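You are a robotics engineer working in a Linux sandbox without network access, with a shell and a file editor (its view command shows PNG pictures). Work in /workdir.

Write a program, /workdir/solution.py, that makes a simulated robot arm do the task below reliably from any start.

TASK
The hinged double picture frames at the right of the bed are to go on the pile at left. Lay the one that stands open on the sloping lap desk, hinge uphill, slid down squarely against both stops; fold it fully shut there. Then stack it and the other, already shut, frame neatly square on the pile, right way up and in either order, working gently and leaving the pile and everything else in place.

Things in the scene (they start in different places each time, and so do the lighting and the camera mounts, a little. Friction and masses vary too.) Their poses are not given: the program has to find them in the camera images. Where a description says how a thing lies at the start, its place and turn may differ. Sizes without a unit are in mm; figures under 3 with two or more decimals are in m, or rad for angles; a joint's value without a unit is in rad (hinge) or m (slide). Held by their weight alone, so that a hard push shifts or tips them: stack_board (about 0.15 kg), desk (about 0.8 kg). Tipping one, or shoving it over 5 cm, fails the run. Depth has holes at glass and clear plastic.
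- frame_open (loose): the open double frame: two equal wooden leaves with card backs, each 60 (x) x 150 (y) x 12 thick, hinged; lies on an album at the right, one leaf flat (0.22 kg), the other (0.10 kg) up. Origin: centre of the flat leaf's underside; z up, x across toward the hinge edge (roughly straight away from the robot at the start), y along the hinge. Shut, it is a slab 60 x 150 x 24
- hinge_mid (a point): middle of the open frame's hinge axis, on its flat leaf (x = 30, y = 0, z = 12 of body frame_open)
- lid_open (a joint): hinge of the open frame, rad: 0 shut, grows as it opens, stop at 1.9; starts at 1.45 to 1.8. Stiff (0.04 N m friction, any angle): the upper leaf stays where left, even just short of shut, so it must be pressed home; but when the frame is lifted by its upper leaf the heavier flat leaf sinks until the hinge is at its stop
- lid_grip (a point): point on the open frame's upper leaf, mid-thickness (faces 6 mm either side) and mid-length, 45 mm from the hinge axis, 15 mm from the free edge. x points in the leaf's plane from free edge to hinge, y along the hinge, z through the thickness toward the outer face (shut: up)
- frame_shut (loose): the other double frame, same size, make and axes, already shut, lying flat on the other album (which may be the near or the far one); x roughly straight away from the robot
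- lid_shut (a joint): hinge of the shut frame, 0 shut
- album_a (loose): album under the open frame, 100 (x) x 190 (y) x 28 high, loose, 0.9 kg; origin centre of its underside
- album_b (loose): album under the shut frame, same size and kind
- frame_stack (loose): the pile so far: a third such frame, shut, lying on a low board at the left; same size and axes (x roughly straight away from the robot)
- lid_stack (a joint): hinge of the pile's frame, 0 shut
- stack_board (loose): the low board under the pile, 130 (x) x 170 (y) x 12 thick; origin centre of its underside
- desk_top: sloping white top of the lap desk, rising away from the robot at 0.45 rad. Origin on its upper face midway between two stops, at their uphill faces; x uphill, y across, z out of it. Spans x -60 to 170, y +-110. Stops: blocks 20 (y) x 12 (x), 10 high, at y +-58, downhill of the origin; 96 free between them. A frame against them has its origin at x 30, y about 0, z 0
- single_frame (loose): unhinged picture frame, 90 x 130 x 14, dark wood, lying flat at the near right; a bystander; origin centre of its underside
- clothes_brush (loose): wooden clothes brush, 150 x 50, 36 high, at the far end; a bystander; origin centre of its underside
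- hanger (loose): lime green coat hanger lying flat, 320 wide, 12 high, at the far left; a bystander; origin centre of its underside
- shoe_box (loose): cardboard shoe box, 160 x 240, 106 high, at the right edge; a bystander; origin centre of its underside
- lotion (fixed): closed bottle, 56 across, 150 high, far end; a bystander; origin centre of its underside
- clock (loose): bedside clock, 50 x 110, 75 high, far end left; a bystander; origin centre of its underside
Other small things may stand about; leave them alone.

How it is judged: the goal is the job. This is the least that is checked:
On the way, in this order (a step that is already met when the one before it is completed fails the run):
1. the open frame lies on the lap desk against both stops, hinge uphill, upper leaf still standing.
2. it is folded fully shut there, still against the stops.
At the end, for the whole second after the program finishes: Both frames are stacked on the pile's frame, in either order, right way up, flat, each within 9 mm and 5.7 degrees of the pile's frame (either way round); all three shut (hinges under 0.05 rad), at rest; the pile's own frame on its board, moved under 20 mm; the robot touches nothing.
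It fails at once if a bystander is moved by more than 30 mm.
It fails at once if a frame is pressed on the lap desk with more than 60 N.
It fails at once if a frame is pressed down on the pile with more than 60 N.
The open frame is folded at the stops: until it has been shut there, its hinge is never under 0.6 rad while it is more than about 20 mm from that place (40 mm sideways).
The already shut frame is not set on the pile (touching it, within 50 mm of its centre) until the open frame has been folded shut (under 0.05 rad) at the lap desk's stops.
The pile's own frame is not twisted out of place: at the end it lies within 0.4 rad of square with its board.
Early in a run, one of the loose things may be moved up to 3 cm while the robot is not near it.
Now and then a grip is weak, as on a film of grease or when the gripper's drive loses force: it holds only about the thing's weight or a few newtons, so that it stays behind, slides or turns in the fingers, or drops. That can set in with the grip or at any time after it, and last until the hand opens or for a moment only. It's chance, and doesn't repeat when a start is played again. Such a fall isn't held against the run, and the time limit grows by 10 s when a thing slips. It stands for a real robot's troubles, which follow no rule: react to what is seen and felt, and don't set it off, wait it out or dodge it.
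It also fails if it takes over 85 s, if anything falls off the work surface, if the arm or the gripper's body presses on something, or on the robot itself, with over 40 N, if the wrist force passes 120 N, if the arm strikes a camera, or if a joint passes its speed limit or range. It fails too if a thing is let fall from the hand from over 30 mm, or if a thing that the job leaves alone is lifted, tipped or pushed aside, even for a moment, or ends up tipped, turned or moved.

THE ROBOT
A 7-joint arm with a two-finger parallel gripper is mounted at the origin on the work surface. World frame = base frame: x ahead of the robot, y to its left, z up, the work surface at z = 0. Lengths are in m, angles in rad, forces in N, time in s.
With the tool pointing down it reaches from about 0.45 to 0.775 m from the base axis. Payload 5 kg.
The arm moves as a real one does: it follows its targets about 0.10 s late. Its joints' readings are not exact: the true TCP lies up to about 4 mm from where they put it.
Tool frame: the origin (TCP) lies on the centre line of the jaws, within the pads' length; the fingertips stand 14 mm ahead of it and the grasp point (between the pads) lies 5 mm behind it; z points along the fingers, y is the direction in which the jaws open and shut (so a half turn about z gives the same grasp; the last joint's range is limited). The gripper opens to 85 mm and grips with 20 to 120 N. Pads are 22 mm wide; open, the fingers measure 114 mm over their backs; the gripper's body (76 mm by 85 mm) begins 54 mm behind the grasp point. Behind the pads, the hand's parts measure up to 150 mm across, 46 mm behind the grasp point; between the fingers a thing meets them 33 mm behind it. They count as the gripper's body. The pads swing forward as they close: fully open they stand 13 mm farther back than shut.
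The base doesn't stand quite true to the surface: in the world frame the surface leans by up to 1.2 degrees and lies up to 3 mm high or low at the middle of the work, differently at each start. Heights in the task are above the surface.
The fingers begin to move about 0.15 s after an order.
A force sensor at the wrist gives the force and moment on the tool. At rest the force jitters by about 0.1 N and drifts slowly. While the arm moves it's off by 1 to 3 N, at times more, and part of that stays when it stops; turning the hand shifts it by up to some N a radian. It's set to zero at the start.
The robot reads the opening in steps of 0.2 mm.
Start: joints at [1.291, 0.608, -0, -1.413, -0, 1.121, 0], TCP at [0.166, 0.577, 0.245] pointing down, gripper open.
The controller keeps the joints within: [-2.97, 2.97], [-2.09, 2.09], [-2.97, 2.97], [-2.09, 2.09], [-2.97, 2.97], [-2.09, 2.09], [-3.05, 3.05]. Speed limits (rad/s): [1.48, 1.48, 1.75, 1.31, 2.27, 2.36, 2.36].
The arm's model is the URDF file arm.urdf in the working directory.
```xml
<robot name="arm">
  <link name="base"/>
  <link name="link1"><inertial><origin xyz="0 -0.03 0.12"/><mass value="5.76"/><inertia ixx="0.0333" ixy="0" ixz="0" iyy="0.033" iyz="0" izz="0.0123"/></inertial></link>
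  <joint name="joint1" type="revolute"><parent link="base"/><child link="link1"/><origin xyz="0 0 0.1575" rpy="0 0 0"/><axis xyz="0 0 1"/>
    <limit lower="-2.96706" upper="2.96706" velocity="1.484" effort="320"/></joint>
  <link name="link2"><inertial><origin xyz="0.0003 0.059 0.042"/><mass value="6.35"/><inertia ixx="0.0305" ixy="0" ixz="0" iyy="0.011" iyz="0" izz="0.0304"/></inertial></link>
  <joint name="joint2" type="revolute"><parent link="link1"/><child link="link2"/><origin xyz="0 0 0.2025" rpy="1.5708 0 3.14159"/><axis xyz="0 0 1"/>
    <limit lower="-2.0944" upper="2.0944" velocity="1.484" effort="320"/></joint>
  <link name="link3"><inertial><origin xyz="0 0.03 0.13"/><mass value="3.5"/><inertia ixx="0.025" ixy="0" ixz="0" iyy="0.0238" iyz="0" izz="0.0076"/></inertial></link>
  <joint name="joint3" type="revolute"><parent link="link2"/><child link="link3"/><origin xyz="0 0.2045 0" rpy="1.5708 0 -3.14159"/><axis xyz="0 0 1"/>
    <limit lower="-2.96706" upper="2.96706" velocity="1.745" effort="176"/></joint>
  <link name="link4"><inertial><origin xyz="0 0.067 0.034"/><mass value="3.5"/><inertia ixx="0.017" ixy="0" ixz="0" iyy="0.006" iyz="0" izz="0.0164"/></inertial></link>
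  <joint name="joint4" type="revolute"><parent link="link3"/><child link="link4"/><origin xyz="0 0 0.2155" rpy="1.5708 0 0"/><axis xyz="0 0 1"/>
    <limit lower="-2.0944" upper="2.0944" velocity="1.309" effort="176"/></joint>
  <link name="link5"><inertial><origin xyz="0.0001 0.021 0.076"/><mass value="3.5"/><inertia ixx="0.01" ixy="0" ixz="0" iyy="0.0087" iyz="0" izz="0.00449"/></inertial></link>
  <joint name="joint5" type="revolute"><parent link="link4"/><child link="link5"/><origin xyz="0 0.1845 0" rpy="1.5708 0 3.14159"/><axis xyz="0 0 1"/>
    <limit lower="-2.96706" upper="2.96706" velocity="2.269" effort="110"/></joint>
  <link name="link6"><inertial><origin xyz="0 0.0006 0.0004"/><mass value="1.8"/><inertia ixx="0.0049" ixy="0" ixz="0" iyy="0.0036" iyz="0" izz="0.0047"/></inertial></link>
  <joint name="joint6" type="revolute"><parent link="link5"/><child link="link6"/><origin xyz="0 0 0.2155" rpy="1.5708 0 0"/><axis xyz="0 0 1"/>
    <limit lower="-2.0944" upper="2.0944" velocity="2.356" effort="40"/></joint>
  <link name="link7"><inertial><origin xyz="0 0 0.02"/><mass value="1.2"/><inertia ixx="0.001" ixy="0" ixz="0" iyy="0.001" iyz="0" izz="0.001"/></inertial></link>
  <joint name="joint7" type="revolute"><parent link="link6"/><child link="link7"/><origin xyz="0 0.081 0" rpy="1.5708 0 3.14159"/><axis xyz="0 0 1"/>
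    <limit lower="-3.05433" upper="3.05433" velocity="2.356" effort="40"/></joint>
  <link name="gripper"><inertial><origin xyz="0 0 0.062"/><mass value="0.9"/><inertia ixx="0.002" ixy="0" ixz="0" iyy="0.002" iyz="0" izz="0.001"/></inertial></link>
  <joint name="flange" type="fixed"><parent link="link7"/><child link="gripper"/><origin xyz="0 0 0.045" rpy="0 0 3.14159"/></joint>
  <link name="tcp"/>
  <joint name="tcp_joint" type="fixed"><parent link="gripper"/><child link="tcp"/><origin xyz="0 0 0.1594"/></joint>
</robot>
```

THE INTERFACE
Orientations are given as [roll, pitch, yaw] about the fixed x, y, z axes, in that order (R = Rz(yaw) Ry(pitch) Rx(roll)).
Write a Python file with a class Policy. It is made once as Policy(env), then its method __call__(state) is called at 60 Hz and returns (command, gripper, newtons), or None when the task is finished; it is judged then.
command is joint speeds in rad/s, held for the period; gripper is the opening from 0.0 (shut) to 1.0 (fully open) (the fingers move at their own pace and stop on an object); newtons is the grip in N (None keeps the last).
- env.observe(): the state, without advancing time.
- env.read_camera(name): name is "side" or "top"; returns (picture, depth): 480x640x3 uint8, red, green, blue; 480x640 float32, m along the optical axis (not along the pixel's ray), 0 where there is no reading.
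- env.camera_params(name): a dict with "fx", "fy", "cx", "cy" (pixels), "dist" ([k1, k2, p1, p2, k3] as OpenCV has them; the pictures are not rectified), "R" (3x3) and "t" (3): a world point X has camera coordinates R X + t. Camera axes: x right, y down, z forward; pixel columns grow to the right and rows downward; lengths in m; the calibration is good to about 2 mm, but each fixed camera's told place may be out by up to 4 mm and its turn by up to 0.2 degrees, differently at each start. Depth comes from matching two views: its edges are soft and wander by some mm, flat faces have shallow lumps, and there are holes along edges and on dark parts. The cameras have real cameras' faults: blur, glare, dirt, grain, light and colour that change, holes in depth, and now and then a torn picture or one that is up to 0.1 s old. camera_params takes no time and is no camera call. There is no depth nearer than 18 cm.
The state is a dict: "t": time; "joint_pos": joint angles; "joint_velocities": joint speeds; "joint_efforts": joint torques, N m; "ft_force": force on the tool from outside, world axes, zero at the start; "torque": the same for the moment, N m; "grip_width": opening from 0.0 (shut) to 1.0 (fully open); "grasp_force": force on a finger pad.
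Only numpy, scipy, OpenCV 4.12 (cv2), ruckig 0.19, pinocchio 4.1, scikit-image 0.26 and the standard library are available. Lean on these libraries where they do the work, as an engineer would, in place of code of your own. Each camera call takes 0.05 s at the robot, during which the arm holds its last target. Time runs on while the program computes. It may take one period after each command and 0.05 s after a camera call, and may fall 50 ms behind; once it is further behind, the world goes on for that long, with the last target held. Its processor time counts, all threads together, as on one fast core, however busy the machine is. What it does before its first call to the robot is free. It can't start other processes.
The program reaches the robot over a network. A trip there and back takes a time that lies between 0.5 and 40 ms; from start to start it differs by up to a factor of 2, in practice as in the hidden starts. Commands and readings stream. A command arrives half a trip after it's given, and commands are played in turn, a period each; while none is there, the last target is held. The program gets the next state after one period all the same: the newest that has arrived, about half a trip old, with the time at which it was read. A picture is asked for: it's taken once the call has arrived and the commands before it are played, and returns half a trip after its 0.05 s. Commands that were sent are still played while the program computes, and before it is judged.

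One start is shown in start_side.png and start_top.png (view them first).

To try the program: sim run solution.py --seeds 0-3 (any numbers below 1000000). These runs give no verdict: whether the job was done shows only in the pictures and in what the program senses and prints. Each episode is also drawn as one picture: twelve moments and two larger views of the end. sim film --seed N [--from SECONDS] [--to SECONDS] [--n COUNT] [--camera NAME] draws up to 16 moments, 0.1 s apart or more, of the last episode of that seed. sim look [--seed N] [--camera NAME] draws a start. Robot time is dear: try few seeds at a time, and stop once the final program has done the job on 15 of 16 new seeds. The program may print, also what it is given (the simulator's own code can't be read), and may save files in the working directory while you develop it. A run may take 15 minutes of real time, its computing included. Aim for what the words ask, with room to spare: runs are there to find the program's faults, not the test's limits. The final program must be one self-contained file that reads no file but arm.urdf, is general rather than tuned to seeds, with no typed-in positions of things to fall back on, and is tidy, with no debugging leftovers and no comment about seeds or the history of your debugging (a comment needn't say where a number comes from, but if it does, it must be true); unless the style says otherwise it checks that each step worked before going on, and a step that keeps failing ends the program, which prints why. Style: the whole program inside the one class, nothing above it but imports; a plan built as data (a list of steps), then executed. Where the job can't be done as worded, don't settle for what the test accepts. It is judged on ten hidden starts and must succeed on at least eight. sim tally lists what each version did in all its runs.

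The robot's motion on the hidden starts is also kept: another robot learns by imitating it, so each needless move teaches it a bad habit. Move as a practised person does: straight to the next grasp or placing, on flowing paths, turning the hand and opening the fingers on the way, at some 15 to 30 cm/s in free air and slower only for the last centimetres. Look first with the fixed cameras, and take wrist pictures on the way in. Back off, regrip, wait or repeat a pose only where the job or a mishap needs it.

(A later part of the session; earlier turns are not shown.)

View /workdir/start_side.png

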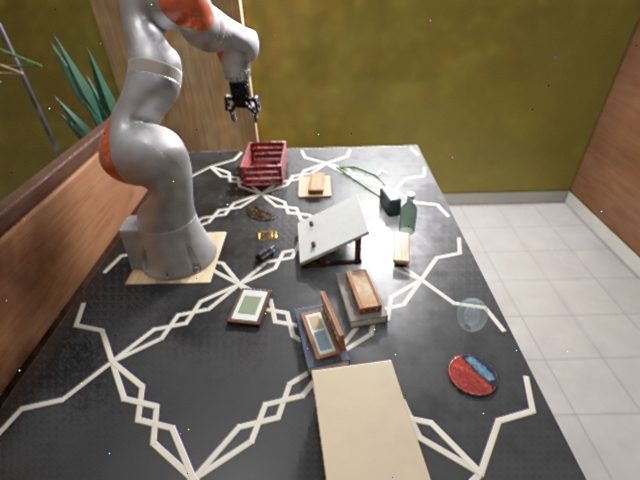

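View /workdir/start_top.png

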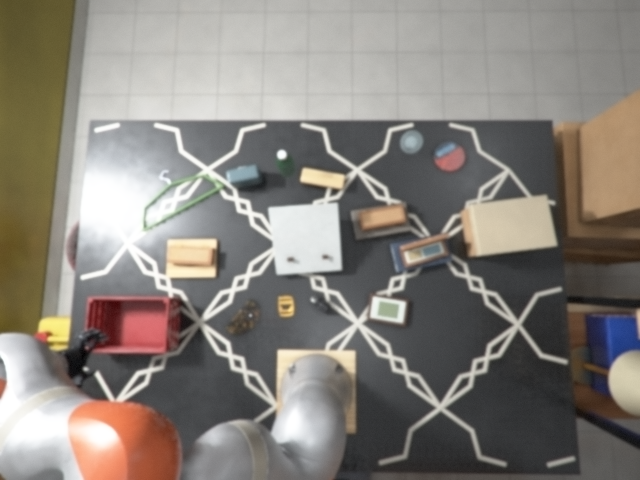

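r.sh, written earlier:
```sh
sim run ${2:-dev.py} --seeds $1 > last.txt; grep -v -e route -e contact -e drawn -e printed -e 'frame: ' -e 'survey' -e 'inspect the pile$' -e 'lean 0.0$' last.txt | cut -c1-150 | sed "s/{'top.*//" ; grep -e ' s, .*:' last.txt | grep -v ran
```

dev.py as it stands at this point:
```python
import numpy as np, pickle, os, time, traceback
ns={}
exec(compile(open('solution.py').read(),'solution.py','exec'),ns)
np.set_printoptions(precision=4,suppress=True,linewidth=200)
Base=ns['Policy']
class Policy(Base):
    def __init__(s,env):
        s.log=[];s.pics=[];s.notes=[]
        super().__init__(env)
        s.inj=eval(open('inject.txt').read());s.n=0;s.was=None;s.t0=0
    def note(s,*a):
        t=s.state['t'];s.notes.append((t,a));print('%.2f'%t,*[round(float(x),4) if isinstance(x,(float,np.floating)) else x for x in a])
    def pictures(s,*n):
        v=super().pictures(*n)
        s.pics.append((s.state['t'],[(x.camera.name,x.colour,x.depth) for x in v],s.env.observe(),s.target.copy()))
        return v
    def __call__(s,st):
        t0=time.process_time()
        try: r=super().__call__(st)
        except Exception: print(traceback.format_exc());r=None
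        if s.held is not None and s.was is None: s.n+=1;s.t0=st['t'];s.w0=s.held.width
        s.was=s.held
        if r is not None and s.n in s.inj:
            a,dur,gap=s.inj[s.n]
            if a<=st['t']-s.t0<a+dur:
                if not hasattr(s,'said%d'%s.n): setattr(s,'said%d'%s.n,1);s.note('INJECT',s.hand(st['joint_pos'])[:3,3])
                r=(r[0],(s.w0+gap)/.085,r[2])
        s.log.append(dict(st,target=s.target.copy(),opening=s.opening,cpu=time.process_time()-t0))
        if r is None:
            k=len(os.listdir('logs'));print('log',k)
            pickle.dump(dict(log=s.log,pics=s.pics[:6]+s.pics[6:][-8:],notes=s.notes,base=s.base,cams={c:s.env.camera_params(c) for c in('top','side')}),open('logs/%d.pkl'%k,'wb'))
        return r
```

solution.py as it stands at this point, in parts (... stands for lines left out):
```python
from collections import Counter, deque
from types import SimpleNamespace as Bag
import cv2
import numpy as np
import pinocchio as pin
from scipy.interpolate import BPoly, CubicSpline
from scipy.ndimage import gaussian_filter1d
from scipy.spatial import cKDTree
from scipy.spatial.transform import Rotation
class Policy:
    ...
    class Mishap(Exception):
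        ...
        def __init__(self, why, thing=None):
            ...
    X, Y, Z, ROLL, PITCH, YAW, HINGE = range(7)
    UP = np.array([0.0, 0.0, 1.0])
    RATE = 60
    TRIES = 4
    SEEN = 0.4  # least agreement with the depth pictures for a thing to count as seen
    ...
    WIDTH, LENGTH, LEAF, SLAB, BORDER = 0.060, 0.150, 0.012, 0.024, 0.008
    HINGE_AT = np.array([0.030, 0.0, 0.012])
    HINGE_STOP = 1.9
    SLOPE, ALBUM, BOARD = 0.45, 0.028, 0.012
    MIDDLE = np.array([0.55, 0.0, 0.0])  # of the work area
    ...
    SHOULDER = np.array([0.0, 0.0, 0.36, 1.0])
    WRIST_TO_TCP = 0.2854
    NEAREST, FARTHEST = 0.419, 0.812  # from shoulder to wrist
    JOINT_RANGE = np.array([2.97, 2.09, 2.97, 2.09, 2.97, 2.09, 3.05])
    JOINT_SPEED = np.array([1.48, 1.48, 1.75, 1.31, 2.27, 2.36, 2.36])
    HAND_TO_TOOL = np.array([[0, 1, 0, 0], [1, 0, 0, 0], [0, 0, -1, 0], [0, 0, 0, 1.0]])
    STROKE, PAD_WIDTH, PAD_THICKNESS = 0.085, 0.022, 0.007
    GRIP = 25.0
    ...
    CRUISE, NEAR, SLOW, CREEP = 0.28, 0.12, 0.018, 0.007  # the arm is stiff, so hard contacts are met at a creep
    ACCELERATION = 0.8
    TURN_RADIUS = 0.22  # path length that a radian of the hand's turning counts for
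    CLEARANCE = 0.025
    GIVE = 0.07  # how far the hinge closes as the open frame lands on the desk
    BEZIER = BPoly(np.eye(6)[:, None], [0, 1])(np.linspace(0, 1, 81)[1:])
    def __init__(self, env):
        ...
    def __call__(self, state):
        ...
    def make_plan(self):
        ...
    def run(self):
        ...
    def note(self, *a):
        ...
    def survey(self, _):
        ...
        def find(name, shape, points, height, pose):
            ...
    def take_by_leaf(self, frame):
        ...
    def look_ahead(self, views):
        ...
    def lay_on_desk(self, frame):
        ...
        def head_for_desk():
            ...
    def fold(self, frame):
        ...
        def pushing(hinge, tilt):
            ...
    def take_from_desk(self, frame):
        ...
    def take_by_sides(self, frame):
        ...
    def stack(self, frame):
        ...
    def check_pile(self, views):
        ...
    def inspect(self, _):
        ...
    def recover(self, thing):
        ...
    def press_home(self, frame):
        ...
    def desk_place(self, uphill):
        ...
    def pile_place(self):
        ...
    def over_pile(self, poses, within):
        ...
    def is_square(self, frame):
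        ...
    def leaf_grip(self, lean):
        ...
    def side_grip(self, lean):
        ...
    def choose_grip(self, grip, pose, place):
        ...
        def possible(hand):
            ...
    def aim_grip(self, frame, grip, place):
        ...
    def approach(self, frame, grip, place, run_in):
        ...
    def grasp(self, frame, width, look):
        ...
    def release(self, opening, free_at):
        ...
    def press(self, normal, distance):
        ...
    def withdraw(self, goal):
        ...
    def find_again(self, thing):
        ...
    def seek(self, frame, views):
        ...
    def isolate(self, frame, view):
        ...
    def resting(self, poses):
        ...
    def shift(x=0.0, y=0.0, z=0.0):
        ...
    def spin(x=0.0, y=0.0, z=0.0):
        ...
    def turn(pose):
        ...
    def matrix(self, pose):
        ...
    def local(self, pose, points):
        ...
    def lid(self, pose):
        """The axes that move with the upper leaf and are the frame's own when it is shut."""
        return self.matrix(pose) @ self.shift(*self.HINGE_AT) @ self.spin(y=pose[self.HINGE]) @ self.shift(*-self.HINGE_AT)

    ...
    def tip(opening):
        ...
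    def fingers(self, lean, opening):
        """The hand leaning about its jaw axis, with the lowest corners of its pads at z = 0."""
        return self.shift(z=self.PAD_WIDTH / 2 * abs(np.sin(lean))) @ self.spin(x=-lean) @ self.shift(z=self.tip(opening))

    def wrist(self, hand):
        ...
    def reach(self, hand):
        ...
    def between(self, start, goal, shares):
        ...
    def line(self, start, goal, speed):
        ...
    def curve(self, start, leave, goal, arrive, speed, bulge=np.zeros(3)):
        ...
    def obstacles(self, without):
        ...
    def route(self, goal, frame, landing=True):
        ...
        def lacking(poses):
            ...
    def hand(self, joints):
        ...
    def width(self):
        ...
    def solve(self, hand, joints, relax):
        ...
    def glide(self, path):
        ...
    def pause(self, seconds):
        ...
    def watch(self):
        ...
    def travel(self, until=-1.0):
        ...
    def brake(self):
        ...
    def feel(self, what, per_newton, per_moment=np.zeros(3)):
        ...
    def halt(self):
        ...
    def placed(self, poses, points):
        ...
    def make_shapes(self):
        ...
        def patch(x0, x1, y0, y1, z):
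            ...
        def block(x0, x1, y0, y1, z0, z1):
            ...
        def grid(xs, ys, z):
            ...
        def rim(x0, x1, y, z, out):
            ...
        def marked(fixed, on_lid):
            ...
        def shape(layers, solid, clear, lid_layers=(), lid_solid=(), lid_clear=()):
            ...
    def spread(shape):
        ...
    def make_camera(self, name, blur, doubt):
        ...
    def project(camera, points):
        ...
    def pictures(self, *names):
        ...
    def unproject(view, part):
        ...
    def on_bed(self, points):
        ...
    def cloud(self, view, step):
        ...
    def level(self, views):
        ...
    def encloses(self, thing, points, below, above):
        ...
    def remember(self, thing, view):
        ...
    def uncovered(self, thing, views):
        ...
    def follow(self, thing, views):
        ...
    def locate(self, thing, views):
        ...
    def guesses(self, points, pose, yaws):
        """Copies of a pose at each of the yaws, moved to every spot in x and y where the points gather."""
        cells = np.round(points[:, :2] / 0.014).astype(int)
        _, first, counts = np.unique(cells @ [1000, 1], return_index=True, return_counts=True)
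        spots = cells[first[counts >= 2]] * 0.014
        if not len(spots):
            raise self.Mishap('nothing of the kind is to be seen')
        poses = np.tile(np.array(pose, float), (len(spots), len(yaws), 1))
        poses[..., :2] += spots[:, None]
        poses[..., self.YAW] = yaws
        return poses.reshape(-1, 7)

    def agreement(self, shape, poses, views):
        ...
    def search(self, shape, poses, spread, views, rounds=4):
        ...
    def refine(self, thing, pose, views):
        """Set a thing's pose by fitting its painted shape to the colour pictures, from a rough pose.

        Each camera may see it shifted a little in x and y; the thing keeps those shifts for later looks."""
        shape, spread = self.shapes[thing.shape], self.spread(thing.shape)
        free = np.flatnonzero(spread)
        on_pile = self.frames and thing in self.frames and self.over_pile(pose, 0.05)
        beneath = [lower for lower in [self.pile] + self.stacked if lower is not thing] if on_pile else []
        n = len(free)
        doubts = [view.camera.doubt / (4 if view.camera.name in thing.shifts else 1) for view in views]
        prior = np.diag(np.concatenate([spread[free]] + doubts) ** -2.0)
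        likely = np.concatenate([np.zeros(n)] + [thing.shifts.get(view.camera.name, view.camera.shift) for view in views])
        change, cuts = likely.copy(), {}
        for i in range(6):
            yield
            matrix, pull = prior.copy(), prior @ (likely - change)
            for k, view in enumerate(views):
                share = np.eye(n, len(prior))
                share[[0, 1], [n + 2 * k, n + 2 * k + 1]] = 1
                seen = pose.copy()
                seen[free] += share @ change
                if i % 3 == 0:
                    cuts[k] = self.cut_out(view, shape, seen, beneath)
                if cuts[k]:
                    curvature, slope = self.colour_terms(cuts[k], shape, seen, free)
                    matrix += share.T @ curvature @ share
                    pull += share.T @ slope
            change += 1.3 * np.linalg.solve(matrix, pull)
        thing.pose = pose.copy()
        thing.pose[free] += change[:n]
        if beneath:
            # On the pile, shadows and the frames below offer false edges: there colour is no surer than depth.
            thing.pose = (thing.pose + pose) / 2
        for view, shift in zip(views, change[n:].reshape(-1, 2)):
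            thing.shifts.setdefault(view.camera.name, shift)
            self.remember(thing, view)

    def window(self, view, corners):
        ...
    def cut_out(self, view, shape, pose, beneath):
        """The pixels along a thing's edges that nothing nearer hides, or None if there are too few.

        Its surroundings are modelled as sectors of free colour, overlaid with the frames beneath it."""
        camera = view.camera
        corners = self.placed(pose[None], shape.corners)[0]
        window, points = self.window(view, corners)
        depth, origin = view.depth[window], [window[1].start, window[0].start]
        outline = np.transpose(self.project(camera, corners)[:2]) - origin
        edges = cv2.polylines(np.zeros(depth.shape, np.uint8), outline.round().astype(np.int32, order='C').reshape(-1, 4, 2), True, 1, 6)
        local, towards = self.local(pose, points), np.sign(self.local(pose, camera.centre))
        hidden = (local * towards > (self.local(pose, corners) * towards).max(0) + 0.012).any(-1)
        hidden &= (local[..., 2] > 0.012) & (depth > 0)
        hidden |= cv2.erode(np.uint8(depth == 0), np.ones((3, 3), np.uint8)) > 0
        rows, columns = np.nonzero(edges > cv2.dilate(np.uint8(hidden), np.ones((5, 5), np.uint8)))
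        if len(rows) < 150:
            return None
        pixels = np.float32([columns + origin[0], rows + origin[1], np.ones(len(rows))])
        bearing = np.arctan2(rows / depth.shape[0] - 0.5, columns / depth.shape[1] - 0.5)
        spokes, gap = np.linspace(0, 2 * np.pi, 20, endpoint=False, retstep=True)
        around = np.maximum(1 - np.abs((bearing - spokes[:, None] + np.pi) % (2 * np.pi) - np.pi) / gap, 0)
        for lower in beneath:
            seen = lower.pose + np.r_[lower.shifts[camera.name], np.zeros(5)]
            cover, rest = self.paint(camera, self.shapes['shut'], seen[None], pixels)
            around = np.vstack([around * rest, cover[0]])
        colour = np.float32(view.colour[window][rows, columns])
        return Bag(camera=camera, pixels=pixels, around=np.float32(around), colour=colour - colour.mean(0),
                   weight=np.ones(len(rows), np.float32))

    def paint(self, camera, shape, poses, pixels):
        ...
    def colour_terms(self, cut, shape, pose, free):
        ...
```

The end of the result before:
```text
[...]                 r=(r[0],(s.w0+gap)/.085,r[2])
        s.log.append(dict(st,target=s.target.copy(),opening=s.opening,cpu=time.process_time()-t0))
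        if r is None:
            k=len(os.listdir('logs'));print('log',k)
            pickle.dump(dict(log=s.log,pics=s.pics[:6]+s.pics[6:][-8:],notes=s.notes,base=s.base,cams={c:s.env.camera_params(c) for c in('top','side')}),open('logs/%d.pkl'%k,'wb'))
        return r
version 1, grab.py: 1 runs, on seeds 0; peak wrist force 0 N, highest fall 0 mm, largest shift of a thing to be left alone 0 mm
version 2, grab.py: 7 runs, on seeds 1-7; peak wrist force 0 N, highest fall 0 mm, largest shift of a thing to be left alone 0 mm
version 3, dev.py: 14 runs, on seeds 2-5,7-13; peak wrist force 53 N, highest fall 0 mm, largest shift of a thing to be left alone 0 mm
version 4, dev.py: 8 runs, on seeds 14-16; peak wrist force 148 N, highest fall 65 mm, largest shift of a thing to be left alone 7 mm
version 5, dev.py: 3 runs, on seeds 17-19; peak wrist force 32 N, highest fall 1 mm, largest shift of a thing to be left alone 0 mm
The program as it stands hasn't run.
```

```bash
cd /workdir && cp solution.py work.py && python - <<'E'
s=open('work.py').read()
def rep(a,b):
    global s
    assert s.count(a)==1,(s.count(a),a)
    s=s.replace(a,b)
rep('''        """Copies of a pose at each of the yaws, moved to every spot in x and y where the points gather."""''','''        """Copies of a pose at each of the yaws, moved to the spots in x and y where the points gather most."""''')
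rep('''        spots = cells[first[counts >= 2]] * 0.014
''','''        fullest = np.argsort(-counts, kind='stable')[:400]
        spots = cells[first[np.sort(fullest[counts[fullest] >= 2])]] * 0.014
''')
rep('''        return self.matrix(pose) @ self.shift(*self.HINGE_AT) @ self.spin(y=pose[self.HINGE]) @ self.shift(*-self.HINGE_AT)
''','''        hinge = self.matrix(pose) @ self.shift(*self.HINGE_AT)
        return hinge @ self.spin(y=pose[self.HINGE]) @ self.shift(*-self.HINGE_AT)
''')
rep('''        return self.shift(z=self.PAD_WIDTH / 2 * abs(np.sin(lean))) @ self.spin(x=-lean) @ self.shift(z=self.tip(opening))
''','''        corner = self.PAD_WIDTH / 2 * abs(np.sin(lean))
        return self.shift(z=corner) @ self.spin(x=-lean) @ self.shift(z=self.tip(opening))
''')
rep('''        likely = np.concatenate([np.zeros(n)] + [thing.shifts.get(view.camera.name, view.camera.shift) for view in views])
''','''        shifts = [thing.shifts.get(view.camera.name, view.camera.shift) for view in views]
        likely = np.concatenate([np.zeros(n)] + shifts)
''')
rep('''        edges = cv2.polylines(np.zeros(depth.shape, np.uint8), outline.round().astype(np.int32, order='C').reshape(-1, 4, 2), True, 1, 6)
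''','''        outline = outline.round().astype(np.int32, order='C').reshape(-1, 4, 2)
        edges = cv2.polylines(np.zeros(depth.shape, np.uint8), outline, True, 1, 6)
''')
open('work.py','w').write(s)
E
sed -i "s/open('solution.py').read(),'solution.py'/open('work.py').read(),'work.py'/" dev.py
grep -l solution.py *.py
echo '{}' > inject.txt
bash r.sh 20-21
```

```text
seed 20: ran (28.72 s, 0.12 s of it while the program computed)
  peaks (forces smoothed over 0.04 s; joint_speed as a share of its limit): {'wrist_N': 11.97, 'joint_speed': 0.7}
    0.33 desk [ 0.5169  0.0155  0.0557  0.     -0.45    0.0349  0.    ] 0.954 
    0.46 open frame [ 0.5709 -0.3177  0.028   0.      0.     -0.0658  1.4657] 0.6917 
    0.59 shut frame [ 0.3786 -0.3065  0.028   0.      0.      0.3095  0.    ] 0.9163 
    0.72 pile [ 0.488   0.3176  0.012   0.      0.     -0.0219  0.    ] 0.8983 
    4.68 look open frame 0.7957 [ 0.1091 -0.0291  0.      0.      0.      3.377  -1.5172]
    5.73 look desk 0.9434 [ -2.456  -23.2646   0.       0.       0.      15.3088   0.    ]
    5.92 width 0.0116 29.4022
    8.86 touched 0.0051
    10.07 slid 0.0125
    12.31 pressed 0.0018 0.2592 [-0.001  -0.0001 -0.0005]
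    12.31 lean -0.22
    14.08 width 0.0591 27.3363
    17.27 touched [-0.0001 -0.0001  0.0023]
    21.32 stacked 0.9009 [0.0015 0.0009 0.024 ] 0.007
    21.42 width 0.0593 26.3922
    25.55 touched [-0.0001 -0.0001  0.0009]
    27.35 stacked 0.8188 [-0.0009  0.0041  0.048 ] 0.0158
    The open frame is stacked: +1.5 mm across, +0.9 mm along, +0.4 degrees.
    The shut frame is stacked: -0.9 mm across, +4.1 mm along, +0.9 degrees.
    log 22
seed 21: ran (28.89 s, 0.06 s of it while the program computed)
  peaks (forces smoothed over 0.04 s; joint_speed as a share of its limit): {'wrist_N': 8.35, 'joint_speed': 0.46}
    0.26 desk [ 0.5267  0.0638  0.0529  0.     -0.45    0.0502  0.    ] 0.9631 
    0.39 open frame [ 0.3782 -0.2125  0.028   0.      0.     -0.0153  1.5162] 0.7515 
    0.53 shut frame [ 0.5968 -0.2913  0.028   0.      0.      0.0406  0.    ] 0.8906 
    0.66 pile [0.4418 0.4062 0.012  0.     0.     0.1481 0.    ] 0.8539 
    5.18 look desk 0.9488 [ 15.6933 -25.6725   0.       0.       0.      -3.6146   0.    ]
    5.38 width 0.0116 28.5324
    8.10 touched 0.0077
    9.48 slid 0.0142
    11.33 pressed 0.0045 0.2592 [-0.0032 -0.0002 -0.0015]
    12.90 width 0.0593 27.3447
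    16.60 touched [-0.0001 -0.0001 -0.0004]
    20.91 stacked 0.8701 [ 0.0018 -0.002   0.024 ] -0.0024
    21.02 width 0.0593 27.8506
    25.73 touched [-0.0001 -0.0001 -0.0012]
    27.52 stacked 0.7814 [ 0.003  -0.0013  0.048 ] -0.0385
    The open frame is stacked: +1.8 mm across, -2.0 mm along, -0.1 degrees.
    The shut frame is stacked: +3.0 mm across, -1.3 mm along, -2.2 degrees.
    log 23
2 run
```

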